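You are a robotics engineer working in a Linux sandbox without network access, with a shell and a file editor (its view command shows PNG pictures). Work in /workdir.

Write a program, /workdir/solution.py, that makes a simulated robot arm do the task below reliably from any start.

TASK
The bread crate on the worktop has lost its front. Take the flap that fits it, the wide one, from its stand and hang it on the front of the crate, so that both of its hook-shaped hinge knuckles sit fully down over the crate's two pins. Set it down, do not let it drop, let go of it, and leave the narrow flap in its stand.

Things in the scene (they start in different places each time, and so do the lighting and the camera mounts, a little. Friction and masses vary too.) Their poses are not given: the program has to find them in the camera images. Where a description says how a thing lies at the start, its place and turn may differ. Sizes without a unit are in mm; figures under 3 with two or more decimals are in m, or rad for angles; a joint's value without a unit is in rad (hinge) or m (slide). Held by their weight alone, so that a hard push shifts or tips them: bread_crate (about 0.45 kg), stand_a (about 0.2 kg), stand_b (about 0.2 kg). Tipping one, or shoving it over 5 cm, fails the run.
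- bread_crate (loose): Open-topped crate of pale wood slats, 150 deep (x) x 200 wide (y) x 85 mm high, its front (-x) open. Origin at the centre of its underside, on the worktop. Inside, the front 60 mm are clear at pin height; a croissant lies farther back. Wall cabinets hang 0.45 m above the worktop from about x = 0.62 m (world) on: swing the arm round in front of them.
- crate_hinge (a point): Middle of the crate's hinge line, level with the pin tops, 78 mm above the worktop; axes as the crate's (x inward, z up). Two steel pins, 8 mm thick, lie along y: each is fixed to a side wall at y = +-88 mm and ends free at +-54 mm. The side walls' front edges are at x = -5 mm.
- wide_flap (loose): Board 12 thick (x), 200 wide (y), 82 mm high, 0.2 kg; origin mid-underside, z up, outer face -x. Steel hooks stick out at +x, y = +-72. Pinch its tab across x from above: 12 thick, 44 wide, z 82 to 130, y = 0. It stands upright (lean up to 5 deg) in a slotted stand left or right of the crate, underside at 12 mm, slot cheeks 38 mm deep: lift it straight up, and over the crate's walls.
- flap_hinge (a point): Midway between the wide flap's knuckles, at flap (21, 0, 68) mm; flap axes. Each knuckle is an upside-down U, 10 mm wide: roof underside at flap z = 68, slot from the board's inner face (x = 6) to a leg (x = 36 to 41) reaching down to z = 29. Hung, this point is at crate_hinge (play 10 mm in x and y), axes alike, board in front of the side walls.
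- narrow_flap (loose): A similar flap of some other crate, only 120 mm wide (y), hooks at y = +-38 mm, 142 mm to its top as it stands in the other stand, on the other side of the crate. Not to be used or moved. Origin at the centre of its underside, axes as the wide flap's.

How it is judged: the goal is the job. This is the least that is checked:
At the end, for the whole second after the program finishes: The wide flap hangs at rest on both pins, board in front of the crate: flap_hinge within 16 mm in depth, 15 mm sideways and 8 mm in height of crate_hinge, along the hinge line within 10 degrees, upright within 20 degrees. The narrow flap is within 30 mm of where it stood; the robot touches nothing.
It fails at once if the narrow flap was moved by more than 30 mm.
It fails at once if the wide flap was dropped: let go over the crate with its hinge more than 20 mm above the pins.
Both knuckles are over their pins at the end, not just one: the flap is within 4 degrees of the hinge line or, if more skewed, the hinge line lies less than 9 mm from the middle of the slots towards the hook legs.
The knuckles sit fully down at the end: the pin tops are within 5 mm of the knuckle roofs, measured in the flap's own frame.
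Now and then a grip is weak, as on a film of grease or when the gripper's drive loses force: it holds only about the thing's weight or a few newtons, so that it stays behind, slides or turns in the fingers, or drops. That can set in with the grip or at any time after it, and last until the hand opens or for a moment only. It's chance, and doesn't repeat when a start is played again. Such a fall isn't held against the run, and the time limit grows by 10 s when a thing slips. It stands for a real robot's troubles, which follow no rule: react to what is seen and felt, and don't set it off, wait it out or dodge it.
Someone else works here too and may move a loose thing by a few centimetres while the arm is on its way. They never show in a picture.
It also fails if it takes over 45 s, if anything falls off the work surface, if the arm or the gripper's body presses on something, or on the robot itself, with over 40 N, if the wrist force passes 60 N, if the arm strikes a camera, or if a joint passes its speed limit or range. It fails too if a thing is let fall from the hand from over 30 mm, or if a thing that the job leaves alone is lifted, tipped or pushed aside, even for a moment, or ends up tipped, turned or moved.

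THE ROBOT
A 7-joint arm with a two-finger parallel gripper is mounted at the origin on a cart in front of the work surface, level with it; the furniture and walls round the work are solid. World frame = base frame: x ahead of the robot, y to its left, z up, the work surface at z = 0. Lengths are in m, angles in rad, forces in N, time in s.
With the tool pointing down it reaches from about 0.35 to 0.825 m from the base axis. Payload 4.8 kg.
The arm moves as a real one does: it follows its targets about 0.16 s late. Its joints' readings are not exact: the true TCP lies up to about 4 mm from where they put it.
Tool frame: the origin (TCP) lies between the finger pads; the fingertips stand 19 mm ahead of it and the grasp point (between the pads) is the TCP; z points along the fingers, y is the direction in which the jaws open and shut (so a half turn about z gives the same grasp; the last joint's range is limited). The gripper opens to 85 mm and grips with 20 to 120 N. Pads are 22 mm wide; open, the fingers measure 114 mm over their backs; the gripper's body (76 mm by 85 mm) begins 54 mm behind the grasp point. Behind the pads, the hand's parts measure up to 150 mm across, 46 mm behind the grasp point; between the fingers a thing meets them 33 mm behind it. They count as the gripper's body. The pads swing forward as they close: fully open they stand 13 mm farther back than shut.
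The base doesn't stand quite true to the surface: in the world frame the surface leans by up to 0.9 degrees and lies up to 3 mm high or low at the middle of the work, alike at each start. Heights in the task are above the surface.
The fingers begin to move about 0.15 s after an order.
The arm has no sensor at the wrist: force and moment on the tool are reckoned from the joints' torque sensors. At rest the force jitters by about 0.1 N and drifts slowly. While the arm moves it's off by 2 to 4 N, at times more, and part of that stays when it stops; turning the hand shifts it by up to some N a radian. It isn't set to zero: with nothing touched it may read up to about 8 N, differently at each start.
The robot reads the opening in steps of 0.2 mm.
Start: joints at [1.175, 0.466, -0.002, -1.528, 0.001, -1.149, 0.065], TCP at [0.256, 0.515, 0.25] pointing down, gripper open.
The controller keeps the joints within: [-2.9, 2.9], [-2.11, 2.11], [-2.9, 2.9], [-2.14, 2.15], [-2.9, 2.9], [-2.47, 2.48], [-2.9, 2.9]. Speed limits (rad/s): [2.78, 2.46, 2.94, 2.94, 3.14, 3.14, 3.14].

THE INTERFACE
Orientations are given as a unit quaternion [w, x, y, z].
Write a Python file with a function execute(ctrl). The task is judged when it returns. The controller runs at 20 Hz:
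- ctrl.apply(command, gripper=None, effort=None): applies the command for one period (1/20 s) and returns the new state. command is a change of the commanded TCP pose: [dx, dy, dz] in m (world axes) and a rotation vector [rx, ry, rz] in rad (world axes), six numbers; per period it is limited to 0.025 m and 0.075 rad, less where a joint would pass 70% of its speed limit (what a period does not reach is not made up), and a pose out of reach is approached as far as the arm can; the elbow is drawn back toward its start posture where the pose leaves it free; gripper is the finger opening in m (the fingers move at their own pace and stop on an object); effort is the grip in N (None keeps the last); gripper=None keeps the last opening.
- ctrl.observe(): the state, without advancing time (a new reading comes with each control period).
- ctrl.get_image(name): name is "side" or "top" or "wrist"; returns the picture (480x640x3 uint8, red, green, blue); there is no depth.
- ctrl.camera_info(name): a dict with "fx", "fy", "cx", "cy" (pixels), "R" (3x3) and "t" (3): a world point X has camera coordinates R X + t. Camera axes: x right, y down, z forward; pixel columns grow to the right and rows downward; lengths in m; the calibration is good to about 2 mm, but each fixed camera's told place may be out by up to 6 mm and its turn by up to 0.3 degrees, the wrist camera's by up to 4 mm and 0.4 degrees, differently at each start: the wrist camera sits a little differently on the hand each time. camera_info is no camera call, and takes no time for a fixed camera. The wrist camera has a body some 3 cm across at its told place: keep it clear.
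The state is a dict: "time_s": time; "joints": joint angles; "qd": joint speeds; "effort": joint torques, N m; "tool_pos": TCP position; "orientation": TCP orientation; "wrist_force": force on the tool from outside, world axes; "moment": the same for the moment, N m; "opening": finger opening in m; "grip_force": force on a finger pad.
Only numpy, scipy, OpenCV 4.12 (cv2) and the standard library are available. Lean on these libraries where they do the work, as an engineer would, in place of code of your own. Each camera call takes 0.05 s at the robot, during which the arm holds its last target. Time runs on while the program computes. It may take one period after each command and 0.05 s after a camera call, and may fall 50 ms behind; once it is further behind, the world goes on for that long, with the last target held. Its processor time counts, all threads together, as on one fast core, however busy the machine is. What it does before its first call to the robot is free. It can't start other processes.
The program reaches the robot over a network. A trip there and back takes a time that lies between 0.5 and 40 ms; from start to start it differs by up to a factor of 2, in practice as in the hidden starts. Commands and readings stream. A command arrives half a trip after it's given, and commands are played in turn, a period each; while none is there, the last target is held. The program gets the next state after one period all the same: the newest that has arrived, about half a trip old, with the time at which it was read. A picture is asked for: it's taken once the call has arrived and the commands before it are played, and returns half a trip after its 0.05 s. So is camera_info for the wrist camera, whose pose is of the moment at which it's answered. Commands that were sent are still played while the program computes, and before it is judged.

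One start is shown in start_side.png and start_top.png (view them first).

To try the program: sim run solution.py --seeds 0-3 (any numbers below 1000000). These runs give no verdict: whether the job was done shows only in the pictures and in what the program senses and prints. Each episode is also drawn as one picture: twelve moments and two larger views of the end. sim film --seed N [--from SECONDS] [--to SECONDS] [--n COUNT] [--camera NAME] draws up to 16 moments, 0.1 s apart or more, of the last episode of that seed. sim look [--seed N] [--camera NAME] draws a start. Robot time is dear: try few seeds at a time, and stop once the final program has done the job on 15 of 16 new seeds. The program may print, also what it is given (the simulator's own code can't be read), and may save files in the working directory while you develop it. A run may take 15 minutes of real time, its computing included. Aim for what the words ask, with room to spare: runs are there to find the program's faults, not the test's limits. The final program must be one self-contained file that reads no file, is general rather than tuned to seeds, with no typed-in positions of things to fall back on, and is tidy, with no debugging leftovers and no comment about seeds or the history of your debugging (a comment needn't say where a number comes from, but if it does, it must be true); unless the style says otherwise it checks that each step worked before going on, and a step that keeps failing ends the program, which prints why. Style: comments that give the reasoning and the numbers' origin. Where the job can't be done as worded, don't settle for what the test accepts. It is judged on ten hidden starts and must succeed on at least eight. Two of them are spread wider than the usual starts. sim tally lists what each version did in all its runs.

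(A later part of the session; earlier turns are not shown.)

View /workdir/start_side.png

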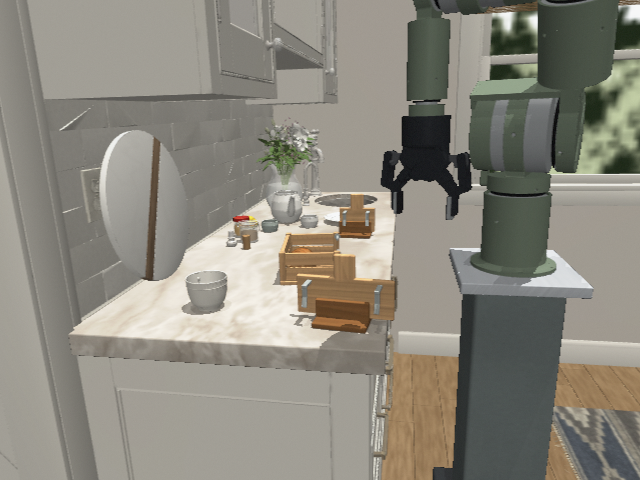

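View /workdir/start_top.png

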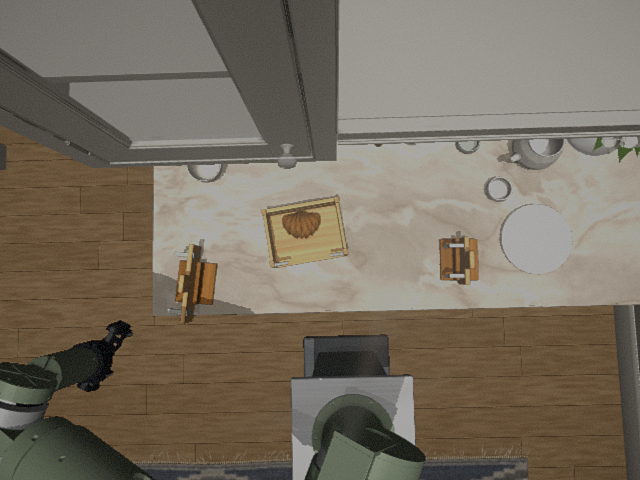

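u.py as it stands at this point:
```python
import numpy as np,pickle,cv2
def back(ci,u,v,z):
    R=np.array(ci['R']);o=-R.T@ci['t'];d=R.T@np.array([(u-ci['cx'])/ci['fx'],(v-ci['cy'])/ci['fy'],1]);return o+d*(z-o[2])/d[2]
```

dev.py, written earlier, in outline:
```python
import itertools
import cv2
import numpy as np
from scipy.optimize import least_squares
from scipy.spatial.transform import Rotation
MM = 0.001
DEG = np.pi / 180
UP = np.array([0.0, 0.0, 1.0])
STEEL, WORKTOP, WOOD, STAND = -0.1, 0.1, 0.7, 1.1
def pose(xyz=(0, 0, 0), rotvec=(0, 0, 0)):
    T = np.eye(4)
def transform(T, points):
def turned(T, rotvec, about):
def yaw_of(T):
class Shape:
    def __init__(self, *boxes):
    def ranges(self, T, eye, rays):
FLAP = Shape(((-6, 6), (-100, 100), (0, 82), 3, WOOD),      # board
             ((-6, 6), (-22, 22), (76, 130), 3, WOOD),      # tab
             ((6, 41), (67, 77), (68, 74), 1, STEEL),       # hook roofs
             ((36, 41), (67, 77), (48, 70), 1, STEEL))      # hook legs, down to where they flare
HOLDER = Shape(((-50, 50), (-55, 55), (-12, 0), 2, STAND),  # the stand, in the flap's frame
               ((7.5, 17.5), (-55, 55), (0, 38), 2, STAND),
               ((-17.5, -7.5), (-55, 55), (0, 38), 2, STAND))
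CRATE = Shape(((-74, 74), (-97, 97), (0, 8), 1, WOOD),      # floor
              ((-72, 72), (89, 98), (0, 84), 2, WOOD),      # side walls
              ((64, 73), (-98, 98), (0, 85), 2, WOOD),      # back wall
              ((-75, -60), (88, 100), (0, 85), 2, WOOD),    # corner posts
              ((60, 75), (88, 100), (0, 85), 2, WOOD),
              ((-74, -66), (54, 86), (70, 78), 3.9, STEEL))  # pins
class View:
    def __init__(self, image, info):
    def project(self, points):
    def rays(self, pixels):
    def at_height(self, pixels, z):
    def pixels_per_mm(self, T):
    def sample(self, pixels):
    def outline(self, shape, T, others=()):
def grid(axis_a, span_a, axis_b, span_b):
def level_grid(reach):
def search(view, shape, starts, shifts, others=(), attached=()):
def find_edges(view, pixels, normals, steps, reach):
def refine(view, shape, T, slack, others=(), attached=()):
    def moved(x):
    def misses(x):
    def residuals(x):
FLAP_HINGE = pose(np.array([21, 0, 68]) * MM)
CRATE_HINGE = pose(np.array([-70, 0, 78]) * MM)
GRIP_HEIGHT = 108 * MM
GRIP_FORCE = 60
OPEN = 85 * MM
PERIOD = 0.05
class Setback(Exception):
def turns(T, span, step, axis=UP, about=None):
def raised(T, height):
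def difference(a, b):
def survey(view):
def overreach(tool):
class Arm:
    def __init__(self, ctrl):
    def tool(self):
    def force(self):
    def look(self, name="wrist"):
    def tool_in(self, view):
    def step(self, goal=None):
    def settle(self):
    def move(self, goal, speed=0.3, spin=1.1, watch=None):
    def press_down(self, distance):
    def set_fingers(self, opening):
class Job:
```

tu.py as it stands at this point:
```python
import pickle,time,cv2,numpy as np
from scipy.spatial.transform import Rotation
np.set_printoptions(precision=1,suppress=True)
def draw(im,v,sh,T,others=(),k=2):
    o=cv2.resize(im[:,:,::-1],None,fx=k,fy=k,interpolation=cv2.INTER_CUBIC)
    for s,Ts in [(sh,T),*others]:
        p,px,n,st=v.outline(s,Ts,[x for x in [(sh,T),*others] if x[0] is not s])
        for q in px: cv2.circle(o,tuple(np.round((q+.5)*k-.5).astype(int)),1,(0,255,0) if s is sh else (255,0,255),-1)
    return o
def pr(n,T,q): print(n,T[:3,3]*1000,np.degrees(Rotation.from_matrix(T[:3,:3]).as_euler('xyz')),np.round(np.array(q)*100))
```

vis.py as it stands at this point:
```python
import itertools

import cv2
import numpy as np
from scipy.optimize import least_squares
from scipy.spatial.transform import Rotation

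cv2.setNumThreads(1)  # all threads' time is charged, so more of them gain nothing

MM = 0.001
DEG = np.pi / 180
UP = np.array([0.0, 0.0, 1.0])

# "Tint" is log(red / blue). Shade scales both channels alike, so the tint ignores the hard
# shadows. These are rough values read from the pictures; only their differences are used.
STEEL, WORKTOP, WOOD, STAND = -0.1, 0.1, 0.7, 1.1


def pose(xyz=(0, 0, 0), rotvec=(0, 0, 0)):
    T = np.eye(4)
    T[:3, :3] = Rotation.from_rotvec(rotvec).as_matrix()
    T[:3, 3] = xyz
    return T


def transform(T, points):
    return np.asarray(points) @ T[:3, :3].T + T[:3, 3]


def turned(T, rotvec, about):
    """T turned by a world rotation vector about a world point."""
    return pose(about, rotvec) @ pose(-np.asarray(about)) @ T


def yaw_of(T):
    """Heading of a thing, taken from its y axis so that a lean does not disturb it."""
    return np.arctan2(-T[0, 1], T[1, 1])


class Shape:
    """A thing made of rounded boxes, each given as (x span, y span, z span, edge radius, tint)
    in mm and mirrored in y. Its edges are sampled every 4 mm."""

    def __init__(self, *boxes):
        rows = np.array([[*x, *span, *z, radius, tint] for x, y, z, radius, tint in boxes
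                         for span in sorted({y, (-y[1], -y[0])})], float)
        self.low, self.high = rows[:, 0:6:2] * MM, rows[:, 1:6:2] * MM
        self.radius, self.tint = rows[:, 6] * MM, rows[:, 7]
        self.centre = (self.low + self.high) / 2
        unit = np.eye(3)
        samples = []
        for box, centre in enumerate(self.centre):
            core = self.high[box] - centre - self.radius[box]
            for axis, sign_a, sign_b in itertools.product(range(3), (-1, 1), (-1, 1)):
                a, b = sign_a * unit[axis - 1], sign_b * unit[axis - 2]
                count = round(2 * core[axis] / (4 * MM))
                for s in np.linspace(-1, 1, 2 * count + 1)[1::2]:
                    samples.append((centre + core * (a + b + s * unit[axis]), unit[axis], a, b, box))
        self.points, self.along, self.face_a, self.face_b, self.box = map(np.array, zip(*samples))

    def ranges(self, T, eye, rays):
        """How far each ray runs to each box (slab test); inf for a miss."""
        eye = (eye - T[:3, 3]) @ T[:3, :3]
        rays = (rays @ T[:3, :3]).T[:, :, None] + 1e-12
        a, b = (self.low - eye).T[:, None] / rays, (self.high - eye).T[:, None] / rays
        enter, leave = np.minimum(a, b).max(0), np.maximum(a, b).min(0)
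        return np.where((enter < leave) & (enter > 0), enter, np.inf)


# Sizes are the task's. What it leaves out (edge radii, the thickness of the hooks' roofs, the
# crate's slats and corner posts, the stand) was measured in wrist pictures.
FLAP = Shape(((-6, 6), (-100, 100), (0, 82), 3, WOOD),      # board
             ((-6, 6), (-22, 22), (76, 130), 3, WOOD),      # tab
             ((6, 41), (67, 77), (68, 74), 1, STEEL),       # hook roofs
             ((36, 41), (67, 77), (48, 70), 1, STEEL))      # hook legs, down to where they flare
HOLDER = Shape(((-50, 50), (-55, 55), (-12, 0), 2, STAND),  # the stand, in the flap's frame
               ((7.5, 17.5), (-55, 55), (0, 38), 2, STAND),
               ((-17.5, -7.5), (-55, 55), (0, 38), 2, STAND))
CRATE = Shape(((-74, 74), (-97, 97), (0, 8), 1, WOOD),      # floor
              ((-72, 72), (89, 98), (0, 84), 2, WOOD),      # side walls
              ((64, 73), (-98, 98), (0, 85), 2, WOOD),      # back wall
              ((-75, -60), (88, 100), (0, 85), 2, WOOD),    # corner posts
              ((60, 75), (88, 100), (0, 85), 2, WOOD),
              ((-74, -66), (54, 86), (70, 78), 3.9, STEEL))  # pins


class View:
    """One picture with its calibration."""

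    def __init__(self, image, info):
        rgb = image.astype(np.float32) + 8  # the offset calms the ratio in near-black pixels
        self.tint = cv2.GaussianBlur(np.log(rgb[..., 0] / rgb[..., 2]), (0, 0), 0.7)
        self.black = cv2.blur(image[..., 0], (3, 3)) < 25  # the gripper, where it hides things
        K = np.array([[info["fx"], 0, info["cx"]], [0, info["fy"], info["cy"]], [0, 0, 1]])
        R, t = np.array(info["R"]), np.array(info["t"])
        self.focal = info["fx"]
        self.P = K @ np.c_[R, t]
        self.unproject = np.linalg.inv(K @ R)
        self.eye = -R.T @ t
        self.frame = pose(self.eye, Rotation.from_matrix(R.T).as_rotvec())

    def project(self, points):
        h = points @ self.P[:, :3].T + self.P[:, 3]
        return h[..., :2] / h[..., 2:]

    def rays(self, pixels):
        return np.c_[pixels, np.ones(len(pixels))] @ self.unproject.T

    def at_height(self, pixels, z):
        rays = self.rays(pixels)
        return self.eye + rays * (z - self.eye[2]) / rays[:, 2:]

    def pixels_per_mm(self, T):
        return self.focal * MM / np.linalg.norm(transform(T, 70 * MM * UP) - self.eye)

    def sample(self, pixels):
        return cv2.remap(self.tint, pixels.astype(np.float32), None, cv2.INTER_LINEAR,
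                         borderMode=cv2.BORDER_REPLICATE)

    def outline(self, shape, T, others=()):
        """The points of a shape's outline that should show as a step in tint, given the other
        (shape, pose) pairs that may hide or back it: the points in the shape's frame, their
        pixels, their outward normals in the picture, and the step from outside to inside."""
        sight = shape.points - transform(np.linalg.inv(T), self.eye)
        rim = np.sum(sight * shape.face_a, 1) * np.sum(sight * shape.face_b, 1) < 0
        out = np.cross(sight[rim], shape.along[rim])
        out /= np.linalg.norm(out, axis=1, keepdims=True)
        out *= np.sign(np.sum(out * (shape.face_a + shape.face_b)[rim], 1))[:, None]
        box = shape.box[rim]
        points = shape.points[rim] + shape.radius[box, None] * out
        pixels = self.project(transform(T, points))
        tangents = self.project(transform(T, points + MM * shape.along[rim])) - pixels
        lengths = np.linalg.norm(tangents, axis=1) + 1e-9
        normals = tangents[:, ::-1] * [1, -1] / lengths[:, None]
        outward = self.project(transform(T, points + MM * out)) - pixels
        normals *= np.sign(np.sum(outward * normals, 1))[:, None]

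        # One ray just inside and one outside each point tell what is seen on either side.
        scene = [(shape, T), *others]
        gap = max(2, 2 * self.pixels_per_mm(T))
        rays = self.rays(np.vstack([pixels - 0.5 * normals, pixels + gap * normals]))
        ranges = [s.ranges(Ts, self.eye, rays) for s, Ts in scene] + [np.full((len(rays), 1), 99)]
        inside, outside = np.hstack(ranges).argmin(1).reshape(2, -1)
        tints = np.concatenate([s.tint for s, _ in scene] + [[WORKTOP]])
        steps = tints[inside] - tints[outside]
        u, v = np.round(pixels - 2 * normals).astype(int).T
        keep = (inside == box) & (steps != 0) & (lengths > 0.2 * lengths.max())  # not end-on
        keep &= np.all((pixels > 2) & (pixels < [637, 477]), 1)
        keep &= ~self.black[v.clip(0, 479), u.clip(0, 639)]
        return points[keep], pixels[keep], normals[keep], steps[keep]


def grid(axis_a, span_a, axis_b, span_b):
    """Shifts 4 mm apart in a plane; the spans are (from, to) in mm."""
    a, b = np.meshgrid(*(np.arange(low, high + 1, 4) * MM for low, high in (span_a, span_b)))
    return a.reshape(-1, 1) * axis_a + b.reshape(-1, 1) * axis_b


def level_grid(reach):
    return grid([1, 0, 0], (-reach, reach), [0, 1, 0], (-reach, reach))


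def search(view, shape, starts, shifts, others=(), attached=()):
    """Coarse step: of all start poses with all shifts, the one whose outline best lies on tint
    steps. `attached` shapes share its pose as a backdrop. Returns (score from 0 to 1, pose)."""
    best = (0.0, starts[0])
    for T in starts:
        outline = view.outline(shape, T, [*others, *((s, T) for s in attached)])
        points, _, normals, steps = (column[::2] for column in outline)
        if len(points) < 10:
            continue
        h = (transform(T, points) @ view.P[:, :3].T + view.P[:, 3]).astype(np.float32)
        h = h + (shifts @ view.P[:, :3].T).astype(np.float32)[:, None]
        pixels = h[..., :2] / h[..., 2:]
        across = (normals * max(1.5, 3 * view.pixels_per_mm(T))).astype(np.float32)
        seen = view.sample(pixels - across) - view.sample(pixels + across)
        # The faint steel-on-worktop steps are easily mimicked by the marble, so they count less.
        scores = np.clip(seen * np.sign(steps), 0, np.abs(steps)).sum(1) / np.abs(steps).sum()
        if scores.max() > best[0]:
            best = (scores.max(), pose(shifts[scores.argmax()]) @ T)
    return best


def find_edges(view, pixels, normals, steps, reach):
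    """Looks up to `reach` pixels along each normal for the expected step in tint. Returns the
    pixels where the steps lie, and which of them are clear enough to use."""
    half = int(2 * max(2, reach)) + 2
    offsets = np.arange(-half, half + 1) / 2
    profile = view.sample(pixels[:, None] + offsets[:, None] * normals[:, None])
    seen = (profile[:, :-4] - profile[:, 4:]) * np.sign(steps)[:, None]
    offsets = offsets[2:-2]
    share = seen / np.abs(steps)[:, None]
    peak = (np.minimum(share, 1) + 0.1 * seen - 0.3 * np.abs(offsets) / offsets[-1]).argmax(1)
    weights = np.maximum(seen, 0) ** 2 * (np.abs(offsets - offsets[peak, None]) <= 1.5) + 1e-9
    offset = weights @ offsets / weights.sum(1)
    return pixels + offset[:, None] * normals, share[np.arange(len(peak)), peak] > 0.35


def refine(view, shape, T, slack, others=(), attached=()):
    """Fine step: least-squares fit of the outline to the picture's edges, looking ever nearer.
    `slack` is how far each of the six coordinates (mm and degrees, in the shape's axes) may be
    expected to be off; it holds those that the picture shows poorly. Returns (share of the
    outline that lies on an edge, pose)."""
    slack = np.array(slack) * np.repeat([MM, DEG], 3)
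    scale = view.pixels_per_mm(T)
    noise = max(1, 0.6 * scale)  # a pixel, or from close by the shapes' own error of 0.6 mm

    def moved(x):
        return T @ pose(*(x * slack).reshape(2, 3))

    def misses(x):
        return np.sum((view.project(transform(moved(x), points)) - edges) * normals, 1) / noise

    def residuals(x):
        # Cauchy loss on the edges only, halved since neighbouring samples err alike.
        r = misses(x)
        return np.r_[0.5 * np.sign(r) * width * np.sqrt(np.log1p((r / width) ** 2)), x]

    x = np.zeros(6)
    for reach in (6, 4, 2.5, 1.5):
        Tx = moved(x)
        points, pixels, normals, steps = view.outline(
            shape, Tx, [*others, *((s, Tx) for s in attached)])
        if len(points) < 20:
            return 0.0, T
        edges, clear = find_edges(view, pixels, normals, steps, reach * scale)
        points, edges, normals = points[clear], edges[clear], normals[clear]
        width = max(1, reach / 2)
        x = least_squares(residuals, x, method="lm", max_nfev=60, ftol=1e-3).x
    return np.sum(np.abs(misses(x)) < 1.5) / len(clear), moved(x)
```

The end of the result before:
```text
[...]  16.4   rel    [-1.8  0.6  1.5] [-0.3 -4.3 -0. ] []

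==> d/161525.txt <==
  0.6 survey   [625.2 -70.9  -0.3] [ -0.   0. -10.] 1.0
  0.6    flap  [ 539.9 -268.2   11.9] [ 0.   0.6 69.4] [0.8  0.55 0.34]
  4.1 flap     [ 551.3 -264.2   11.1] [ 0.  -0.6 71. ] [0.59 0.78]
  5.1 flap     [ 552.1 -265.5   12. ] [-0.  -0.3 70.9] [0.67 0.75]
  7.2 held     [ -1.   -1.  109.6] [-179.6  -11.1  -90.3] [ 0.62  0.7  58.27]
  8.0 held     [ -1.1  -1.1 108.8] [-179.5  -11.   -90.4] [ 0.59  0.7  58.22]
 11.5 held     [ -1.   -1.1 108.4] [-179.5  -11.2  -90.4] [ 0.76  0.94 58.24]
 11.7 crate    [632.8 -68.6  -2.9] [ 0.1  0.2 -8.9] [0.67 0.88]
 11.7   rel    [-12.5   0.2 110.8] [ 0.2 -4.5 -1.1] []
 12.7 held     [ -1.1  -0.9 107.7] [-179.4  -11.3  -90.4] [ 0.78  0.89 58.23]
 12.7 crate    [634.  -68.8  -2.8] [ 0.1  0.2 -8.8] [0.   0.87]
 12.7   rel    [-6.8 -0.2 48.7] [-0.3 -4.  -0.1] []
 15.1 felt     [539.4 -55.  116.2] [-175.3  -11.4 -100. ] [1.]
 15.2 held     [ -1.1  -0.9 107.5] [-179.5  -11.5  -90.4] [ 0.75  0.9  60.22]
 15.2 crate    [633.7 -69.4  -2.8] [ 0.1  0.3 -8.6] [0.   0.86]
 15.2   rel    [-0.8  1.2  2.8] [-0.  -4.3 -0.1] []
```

```bash
cd /workdir; cat > tr.py <<'E'
import pickle,numpy as np,sys
np.set_printoptions(precision=4,suppress=True,linewidth=200)
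S,I=pickle.load(open(f'd/{sys.argv[1]}.pkl','rb'))
for r,a,k in S:
    t=r['time_s']
    if float(sys.argv[2])<t<float(sys.argv[3]): print('%.2f'%t,r['tool_pos'],r['wrist_force'].round(1),'%.4f %.1f'%(r['opening'],r['grip_force']),(a[0][:3]*1000).round(1),k['gripper'],k['effort'])
E
python3 tr.py 088483 6.3 8; python3 tr.py 161525 13.5 15.8
python3 -c "
from u import *
O=[]
for k in ['071909','088483','161525']:
    S,I=pickle.load(open(f'd/{k}.pkl','rb'));print(len(I))
    O.append(np.hstack([I[i][1][:,:,::-1] for i in (4,6,-2,-1)]))
cv2.imwrite('m.png',cv2.resize(np.vstack(O),None,fx=.75,fy=.75,interpolation=cv2.INTER_AREA))"
```

View /workdir/m.png

```text
6.35 [0.4549 0.1761 0.1204] [ 5.1 -5.3 -0.9] 0.0447 0.0 [0. 0. 0.] 0 60
6.40 [0.455  0.1761 0.1205] [ 5. -5. -1.] 0.0369 0.0 [0. 0. 0.] 0 60
6.45 [0.455  0.1761 0.1206] [ 5.  -4.8 -0.9] 0.0290 0.0 [0. 0. 0.] 0 60
6.50 [0.4551 0.1761 0.1206] [ 5.3 -4.8 -0.9] 0.0210 0.0 [0. 0. 0.] 0 60
6.55 [0.455  0.1761 0.1206] [ 5.2 -5.  -0.5] 0.0132 0.2 [0. 0. 0.] 0 60
6.60 [0.4551 0.176  0.1207] [ 4.  -4.7  3.3] 0.0113 58.4 [0. 0. 0.] 0 60
6.65 [0.455  0.176  0.1208] [ 5.5 -5.4 -1.5] 0.0113 58.3 [0. 0. 0.] 0 60
6.77 [0.455  0.176  0.1207] [ 4.1 -5.7  2. ] 0.0113 58.8 [0.  0.  1.1] 0 60
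6.82 [0.4551 0.176  0.1207] [ 4.9 -5.7  1.2] 0.0113 58.9 [0.  0.  2.8] 0 60
6.87 [0.4552 0.1761 0.1209] [ 4.9 -5.3 -3.5] 0.0113 58.1 [0. 0. 4.] 0 60
6.92 [0.4555 0.1761 0.1215] [ 5.  -5.2 -3.8] 0.0115 42.2 [0.  0.  4.6] 0 60
6.97 [0.4552 0.1758 0.123 ] [ 6.  -3.6 -4. ] 0.0116 38.0 [0.  0.  4.6] 0 60
7.02 [0.4532 0.1748 0.1254] [ 4.2 -4.1 -5.1] 0.0116 37.3 [0. 0. 4.] 0 60
7.07 [0.4514 0.1739 0.1287] [ 4.1 -4.3 -4.3] 0.0116 37.3 [0.  0.  2.8] 0 60
7.12 [0.4504 0.1735 0.1329] [ 3.2 -5.2 -4. ] 0.0116 37.3 [0.  0.  1.1] 0 60
7.17 [0.4511 0.1737 0.1378] [ 2.9 -5.6 -3.6] 0.0116 37.3 [0. 0. 0.] 0 60
7.22 [0.4528 0.1746 0.1424] [ 3.1 -5.3 -3. ] 0.0116 37.3 [0. 0. 0.] 0 60
7.27 [0.4546 0.1754 0.146 ] [ 2.9 -6.4 -2.6] 0.0116 37.3 [0. 0. 0.] 0 60
7.32 [0.4558 0.1762 0.1479] [ 2.5 -5.7 -3. ] 0.0116 37.3 [0. 0. 0.] 0 60
7.37 [0.4559 0.1767 0.1483] [ 2.5 -5.7 -3.7] 0.0116 37.3 [0. 0. 0.] 0 60
7.42 [0.4557 0.1769 0.1482] [ 2.4 -5.6 -3.9] 0.0116 37.3 [0. 0. 0.] 0 60
7.53 [0.4558 0.1769 0.1479] [ 2.8 -5.  -3.6] 0.0116 37.3 [0.  0.  1.3] 0 60
7.58 [0.4556 0.1767 0.1476] [ 3.  -5.3 -3.9] 0.0116 37.3 [0.  0.  3.8] 0 60
7.63 [0.4551 0.1762 0.1474] [ 3.3 -4.9 -4.1] 0.0116 37.2 [0.  0.  5.7] 0 60
7.68 [0.4539 0.1755 0.1476] [ 2.8 -5.4 -4. ] 0.0116 37.3 [0.  0.  7.2] 0 60
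7.73 [0.4527 0.1747 0.1487] [ 2.9 -4.8 -4.7] 0.0116 37.2 [0.  0.  8.3] 0 60
7.78 [0.4519 0.1742 0.1517] [ 2.7 -4.2 -5. ] 0.0116 37.2 [0. 0. 9.] 0 60
7.83 [0.4518 0.174  0.1571] [ 3.3 -4.1 -5.8] 0.0116 37.2 [0.  0.  9.2] 0 60
7.88 [0.4522 0.1741 0.1647] [ 3.3 -4.3 -4.4] 0.0116 37.2 [0. 0. 9.] 0 60
7.93 [0.4528 0.1744 0.1738] [ 3.  -4.  -3.5] 0.0116 37.2 [0.  0.  8.3] 0 60
7.98 [0.4536 0.1747 0.1837] [ 4.4 -3.7 -3.6] 0.0116 37.2 [0.  0.  7.2] 0 60
13.53 [ 0.5373 -0.0549  0.1321] [ 2.   4.7 -3.3] 0.0113 58.2 [ 0.2 -0.  -2.3] 0 20
13.58 [ 0.5375 -0.0549  0.1289] [ 2.5  4.9 -2.7] 0.0113 58.2 [ 0.2 -0.  -1.9] 0 20
13.63 [ 0.5377 -0.055   0.1263] [ 2.5  5.8 -2.6] 0.0113 58.2 [ 0.1 -0.  -1.5] 0 20
13.68 [ 0.538  -0.055   0.1242] [ 2.5  6.2 -2.5] 0.0113 58.2 [ 0.1 -0.  -0.9] 0 20
13.73 [ 0.5383 -0.055   0.1225] [ 3.1  5.8 -2.8] 0.0113 58.2 [ 0.  -0.  -0.3] 0 20
13.78 [ 0.5386 -0.055   0.1214] [ 2.5  5.4 -3.1] 0.0113 58.2 [0. 0. 0.] 0 20
13.83 [ 0.5388 -0.055   0.1207] [ 3.2  5.4 -2.9] 0.0113 58.2 [0. 0. 0.] 0 20
13.88 [ 0.539  -0.055   0.1203] [ 2.9  5.5 -2.8] 0.0113 58.2 [0. 0. 0.] 0 20
13.93 [ 0.539 -0.055  0.12 ] [ 3.2  5.5 -2.8] 0.0113 58.2 [0. 0. 0.] 0 20
13.98 [ 0.539  -0.055   0.1198] [ 3.2  5.4 -2.8] 0.0113 58.2 [0. 0. 0.] 0 20
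14.03 [ 0.539  -0.055   0.1196] [ 3.3  5.2 -2.4] 0.0113 58.2 [ 0.   0.  -0.2] 0 20
14.08 [ 0.539  -0.055   0.1193] [ 3.3  5.1 -2.3] 0.0113 58.2 [ 0.   0.  -0.2] 0 20
14.13 [ 0.5389 -0.055   0.1191] [ 3.2  5.2 -2.3] 0.0113 58.2 [ 0.   0.  -0.2] 0 20
14.18 [ 0.5388 -0.055   0.1188] [ 3.3  5.3 -2.6] 0.0113 58.2 [ 0.   0.  -0.2] 0 20
14.23 [ 0.5388 -0.055   0.1185] [ 3.3  5.6 -2.6] 0.0113 58.2 [ 0.   0.  -0.2] 0 20
14.28 [ 0.5388 -0.055   0.1182] [ 3.3  5.4 -2.9] 0.0113 58.2 [ 0.   0.  -0.2] 0 20
14.33 [ 0.5387 -0.055   0.118 ] [ 3.2  5.5 -2.7] 0.0113 58.2 [ 0.   0.  -0.2] 0 20
14.38 [ 0.5387 -0.0551  0.1177] [ 3.1  5.7 -2.6] 0.0113 58.2 [ 0.   0.  -0.2] 0 20
14.43 [ 0.5387 -0.0551  0.1175] [ 3.4  5.6 -2.8] 0.0113 58.2 [ 0.   0.  -0.2] 0 20
14.48 [ 0.5387 -0.055   0.1174] [ 3.5  5.8 -2.9] 0.0113 58.2 [ 0.   0.  -0.2] 0 20
14.53 [ 0.5388 -0.055   0.1174] [ 3.3  5.8 -2.6] 0.0113 58.2 [ 0.   0.  -0.2] 0 20
14.58 [ 0.539  -0.055   0.1175] [ 3.4  5.5 -2.5] 0.0113 58.2 [ 0.   0.  -0.2] 0 20
14.63 [ 0.5391 -0.0549  0.1176] [ 3.4  5.7 -2.4] 0.0113 58.2 [ 0.   0.  -0.2] 0 20
14.68 [ 0.5392 -0.0549  0.1177] [ 3.5  5.7 -2.6] 0.0113 58.2 [ 0.   0.  -0.2] 0 20
14.73 [ 0.5393 -0.0549  0.1176] [ 3.4  5.6 -2.6] 0.0113 58.2 [ 0.   0.  -0.2] 0 20
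14.78 [ 0.5394 -0.0549  0.1175] [ 3.4  5.3 -2.5] 0.0113 58.2 [ 0.   0.  -0.2] 0 20
14.83 [ 0.5394 -0.0548  0.1173] [ 3.3  5.5 -2.2] 0.0113 58.2 [ 0.   0.  -0.2] 0 20
14.88 [ 0.5394 -0.0548  0.1171] [ 3.4  5.6 -2.5] 0.0113 58.2 [ 0.   0.  -0.2] 0 20
14.93 [ 0.5393 -0.0548  0.1169] [ 3.5  5.3 -2.4] 0.0113 58.2 [ 0.   0.  -0.2] 0 20
14.98 [ 0.5394 -0.0548  0.1167] [ 3.6  5.  -2.5] 0.0113 58.2 [ 0.   0.  -0.2] 0 20
15.03 [ 0.5394 -0.0549  0.1165] [ 3.4  4.9 -2.5] 0.0113 58.2 [ 0.   0.  -0.2] 0 20
15.08 [ 0.5394 -0.0549  0.1163] [2.  5.6 4.1] 0.0113 59.3 [ 0.   0.  -0.2] 0 20
15.13 [ 0.5394 -0.055   0.1162] [ 0.9  6.3 10. ] 0.0113 60.2 [0.  0.  2.1] 0 20
15.25 [ 0.5397 -0.055   0.1163] [ 3.   4.2 -0.3] 0.0113 58.6 [0. 0. 0.] 0.012 20
15.30 [ 0.54   -0.0549  0.1167] [ 3.6  4.6 -3.4] 0.0113 58.2 [0. 0. 0.] 0.015 20
15.35 [ 0.5402 -0.0547  0.117 ] [ 3.3  4.5 -3. ] 0.0113 58.2 [0. 0. 0.] 0.018000000000000002 20
15.40 [ 0.5404 -0.0546  0.1173] [ 3.   4.5 -2.5] 0.0119 2.0 [0. 0. 0.] 0.021 20
15.45 [ 0.5407 -0.0547  0.1176] [ 2.5  4.8 -1.1] 0.0148 0.2 [0. 0. 0.] 0.024 20
15.50 [ 0.5409 -0.0546  0.1177] [ 3.   4.5 -1.1] 0.0177 0.1 [0. 0. 0.] 0.027 20
15.55 [ 0.5407 -0.0546  0.1177] [ 2.9  4.3 -1.2] 0.0207 0.1 [0. 0. 0.] 0.03 20
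15.60 [ 0.5403 -0.0547  0.1175] [ 2.8  4.6 -0.8] 0.0237 0.1 [0. 0. 0.] 0.033 20
15.65 [ 0.54   -0.0547  0.1174] [ 3.   4.6 -0.7] 0.0267 0.1 [0. 0. 0.] 0.07 20
15.70 [ 0.5399 -0.0548  0.1173] [ 2.8  4.5 -0.7] 0.0297 0.1 [0. 0. 0.] 0.07 20
15.75 [ 0.54   -0.0547  0.1173] [ 2.8  4.7 -0.6] 0.0327 0.1 [0. 0. 0.] 0.07 20
10
10
10
```

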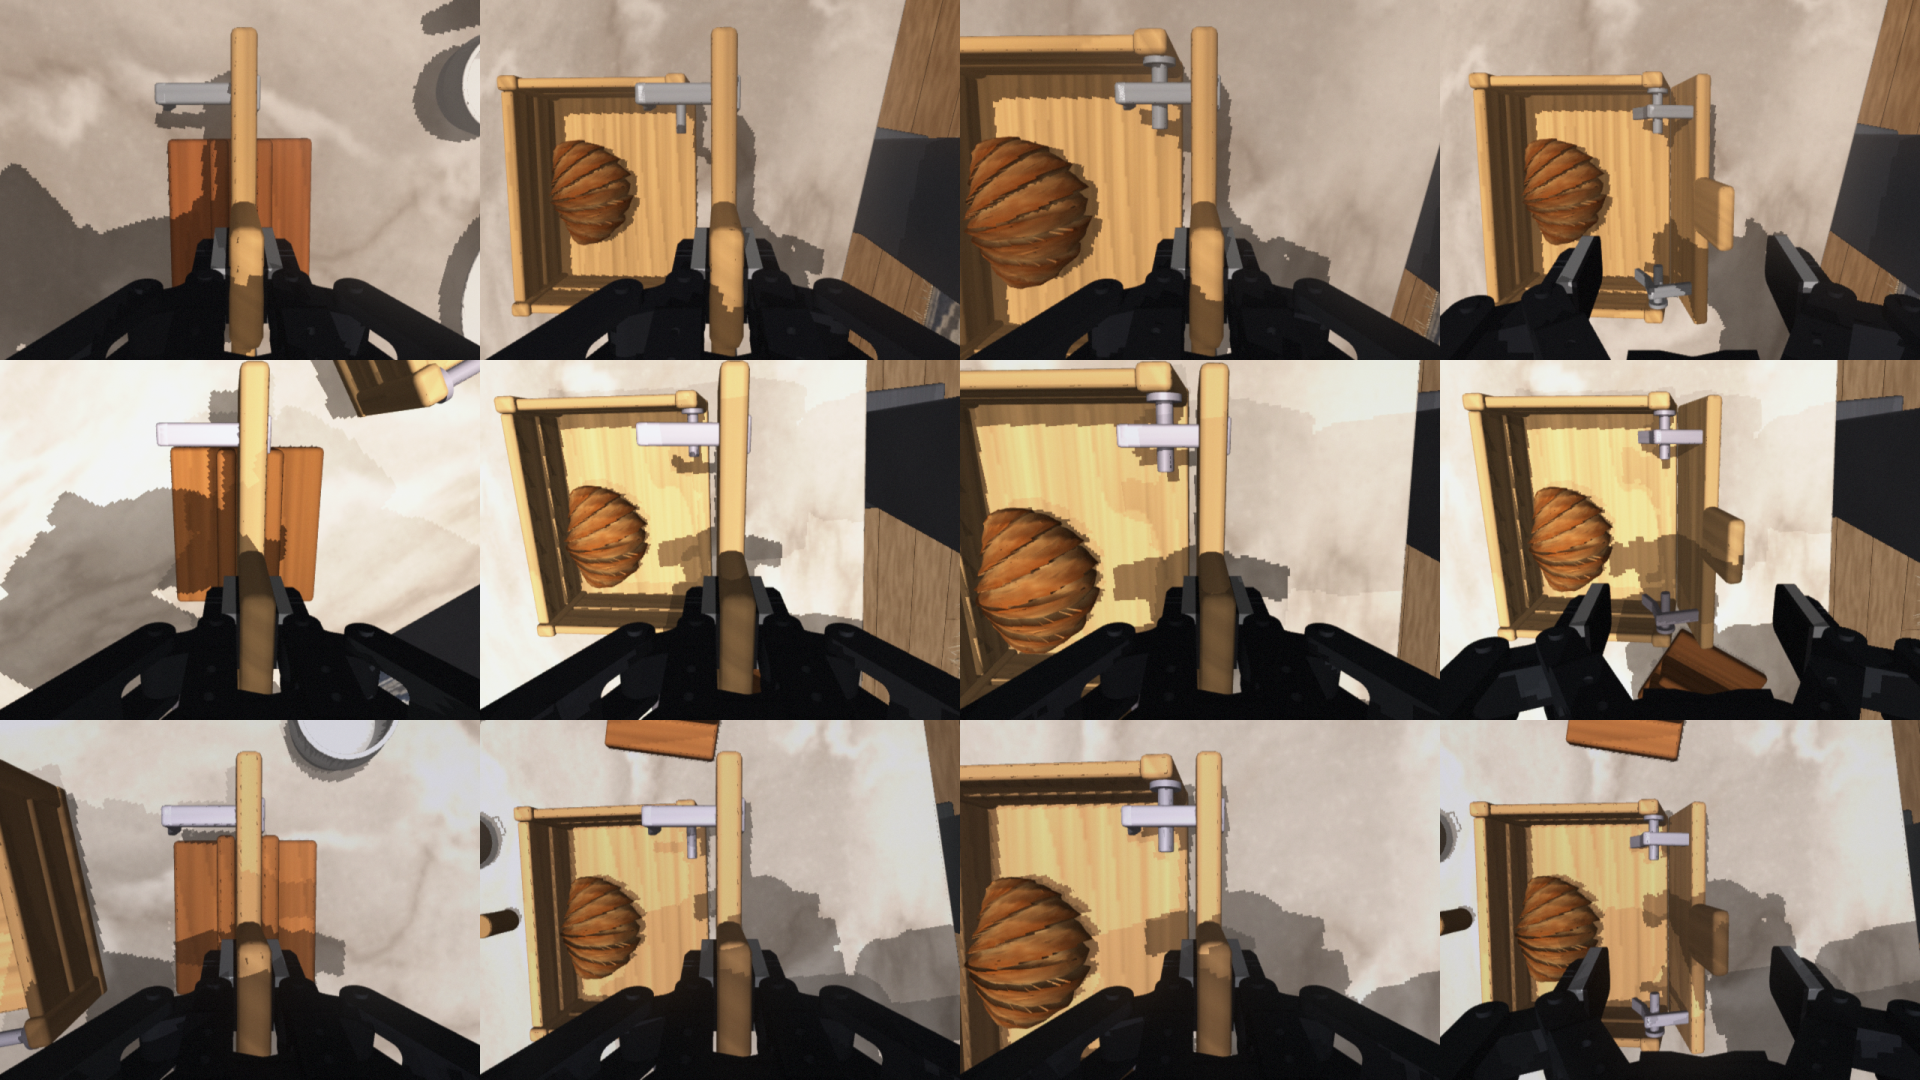

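```bash
cd /workdir; python3 - <<'E'
s=open('vis.py').read()
s=s.replace("count = round(2 * core[axis] / (4 * MM))","count = max(5, round(2 * core[axis] / (4 * MM))) if core[axis] > MM else 0")
s=s.replace("Its edges are sampled every 4 mm.","Its edges are sampled every 4 mm, and short ones more closely,\n    since they alone tell where along its length a thing lies.")
open('vis.py','w').write(s)
E
cat vis.py main.py wrap.py > dev.py
cat > t3.py <<'E'
from dev import *
from tu import *
import sys
O=[]
for k in sys.argv[1:]:
    S,I=pickle.load(open(f'd/{k}.pkl','rb'))
    V=[View(i[1],i[2]) for i in I]
    def tl(s): return pose(s['tool_pos'],Rotation.from_quat(s['orientation'],scalar_first=True).as_rotvec())
    cam=np.linalg.inv(tl(I[0][3]))@V[0].frame
    crate,F=survey(V[1])
    for v in V[2:4]:
        s,F=search(v,FLAP,turns(F,21,3),level_grid(48),attached=[HOLDER]);q,F=refine(v,FLAP,F,(5,5,4,.5,3,3),attached=[HOLDER]);pr('flap',F,[s,q])
    tool=V[4].frame@np.linalg.inv(cam);H=np.linalg.inv(tool)@F;pr(k+' prior',np.linalg.inv(H),0)
    for i in range(4,len(V)-1):
        v=V[i];tool=v.frame@np.linalg.inv(cam);T=tool@H
        o=[(HOLDER,F),(CRATE,crate)][:1]
        s,T=search(v,FLAP,[T],grid(T[:3,1],(-24,24),T[:3,2],(-36,8)),o);p=np.linalg.inv(T)@tool
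        q,T=refine(v,FLAP,T,(3,5,5,2,.5,1),o);pr('   %s'%(p[:3,3]*1000),np.linalg.inv(T)@tool,[s,q])
        if i==5:O.append(draw(I[i][1],v,FLAP,T,o)[:,350:850])
cv2.imwrite('m.png',np.hstack(O))
E
python3 t3.py 071909 088483 156003 161525
```

View /workdir/m.png

```text
flap [ 526.2 -286.5   14.3] [ -0.1   0.2 102. ] [75. 82.]
flap [ 527.  -287.3   15.3] [ -0.2   0.  101.9] [73. 75.]
071909 prior [  0.3  -0.5 108.3] [-179.9   -9.9  -90. ] 0
   [  0.3   3.5 132.3] [ -3.4  -2.6 114.9] [179.9  -7.  -90.1] [25. 62.]
   [  0.3   3.5 132.3] [ -3.6  -2.7 114.3] [179.9  -7.  -89.9] [24. 66.]
   [  0.3 -20.5 144.3] [ -1.8  -8.1 133. ] [178.9 -11.5 -89.1] [33. 51.]
   [  0.3 -24.5 144.3] [ -1.7  -8.7 133.7] [178.8 -12.2 -89. ] [32. 49.]
   [  0.3 -24.5 144.3] [ -1.4  -9.5 134.8] [178.7 -12.1 -89. ] [31. 54.]
flap [453.6 175.5  11.7] [-0.2 -0.1 55.7] [68. 83.]
flap [454.9 175.6  12.4] [-0.3 -0.1 55.6] [74. 79.]
088483 prior [  0.6  -0.4 108.4] [179.9   0.2 -90. ] 0
   [  0.6  -0.4 132.4] [  0.6  -1.3 117. ] [179.9   2.1 -90. ] [75. 59.]
   [  0.6  -0.4 132.4] [  0.5  -0.9 116. ] [179.8   1.8 -89.9] [79. 68.]
   [  0.6  -0.4 100.4] [ -0.2   0.4 107.1] [-179.6    0.2  -90.1] [68. 76.]
   [  0.6  -0.4 100.4] [  0.    0.1 108.3] [-179.5    0.9  -90.5] [82. 89.]
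   [  0.6  -0.4 104.4] [ -0.2  -0.1 108. ] [-179.7   -0.   -90.1] [82. 82.]
flap [ 508.9 -247.9   13. ] [-0.2 -0.2 74.2] [76. 86.]
flap [ 509.7 -248.4   13.4] [-0.4 -0.1 74.1] [72. 84.]
156003 prior [  0.4  -0.7 108.5] [179.9  -3.7 -90. ] 0
   [  0.4  -0.7 112.5] [ -0.5  -1.3 109.8] [-179.7   -2.8  -90. ] [67. 71.]
   [  0.4  -0.7 112.5] [ -0.5  -1.4 110.1] [-179.7   -2.7  -90. ] [74. 77.]
   [  0.4  -0.7 112.5] [ -0.5  -1.5 110.2] [-179.5   -2.5  -90.1] [75. 99.]
   [  0.4  -0.7 108.5] [ -0.5  -1.5 109.3] [-179.5   -2.7  -90.1] [87. 92.]
   [  0.4  -0.7 112.5] [ -0.5  -1.5 110. ] [-179.5   -2.5  -90.1] [91. 99.]
   [  0.4  -0.7 112.5] [ -0.5  -1.4 109.9] [-179.6   -2.3  -90.1] [91. 99.]
flap [ 551.4 -264.3   11.1] [-0.1 -0.6 71. ] [63. 80.]
flap [ 552.  -265.5   12. ] [ 0.  -0.3 70.9] [72. 77.]
161525 prior [  0.8  -0.2 108.8] [179.7 -12.1 -89.9] 0
   [  0.8   7.8 140.8] [  0.9   1.8 134. ] [179.4 -10.4 -89.9] [59. 38.]
   [  0.8   7.8 140.8] [  1.    1.  130.3] [179.4 -10.1 -90.1] [63. 47.]
   [  0.8  -0.2 112.8] [ -1.   -1.  109.6] [-179.6  -11.2  -90.3] [74. 90.]
   [  0.8  -0.2 112.8] [ -1.   -0.9 109.9] [-179.7  -11.2  -90.2] [75. 91.]
   [  0.8  -0.2 112.8] [ -1.   -1.  109.5] [-179.7  -11.3  -90.3] [74. 91.]
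```

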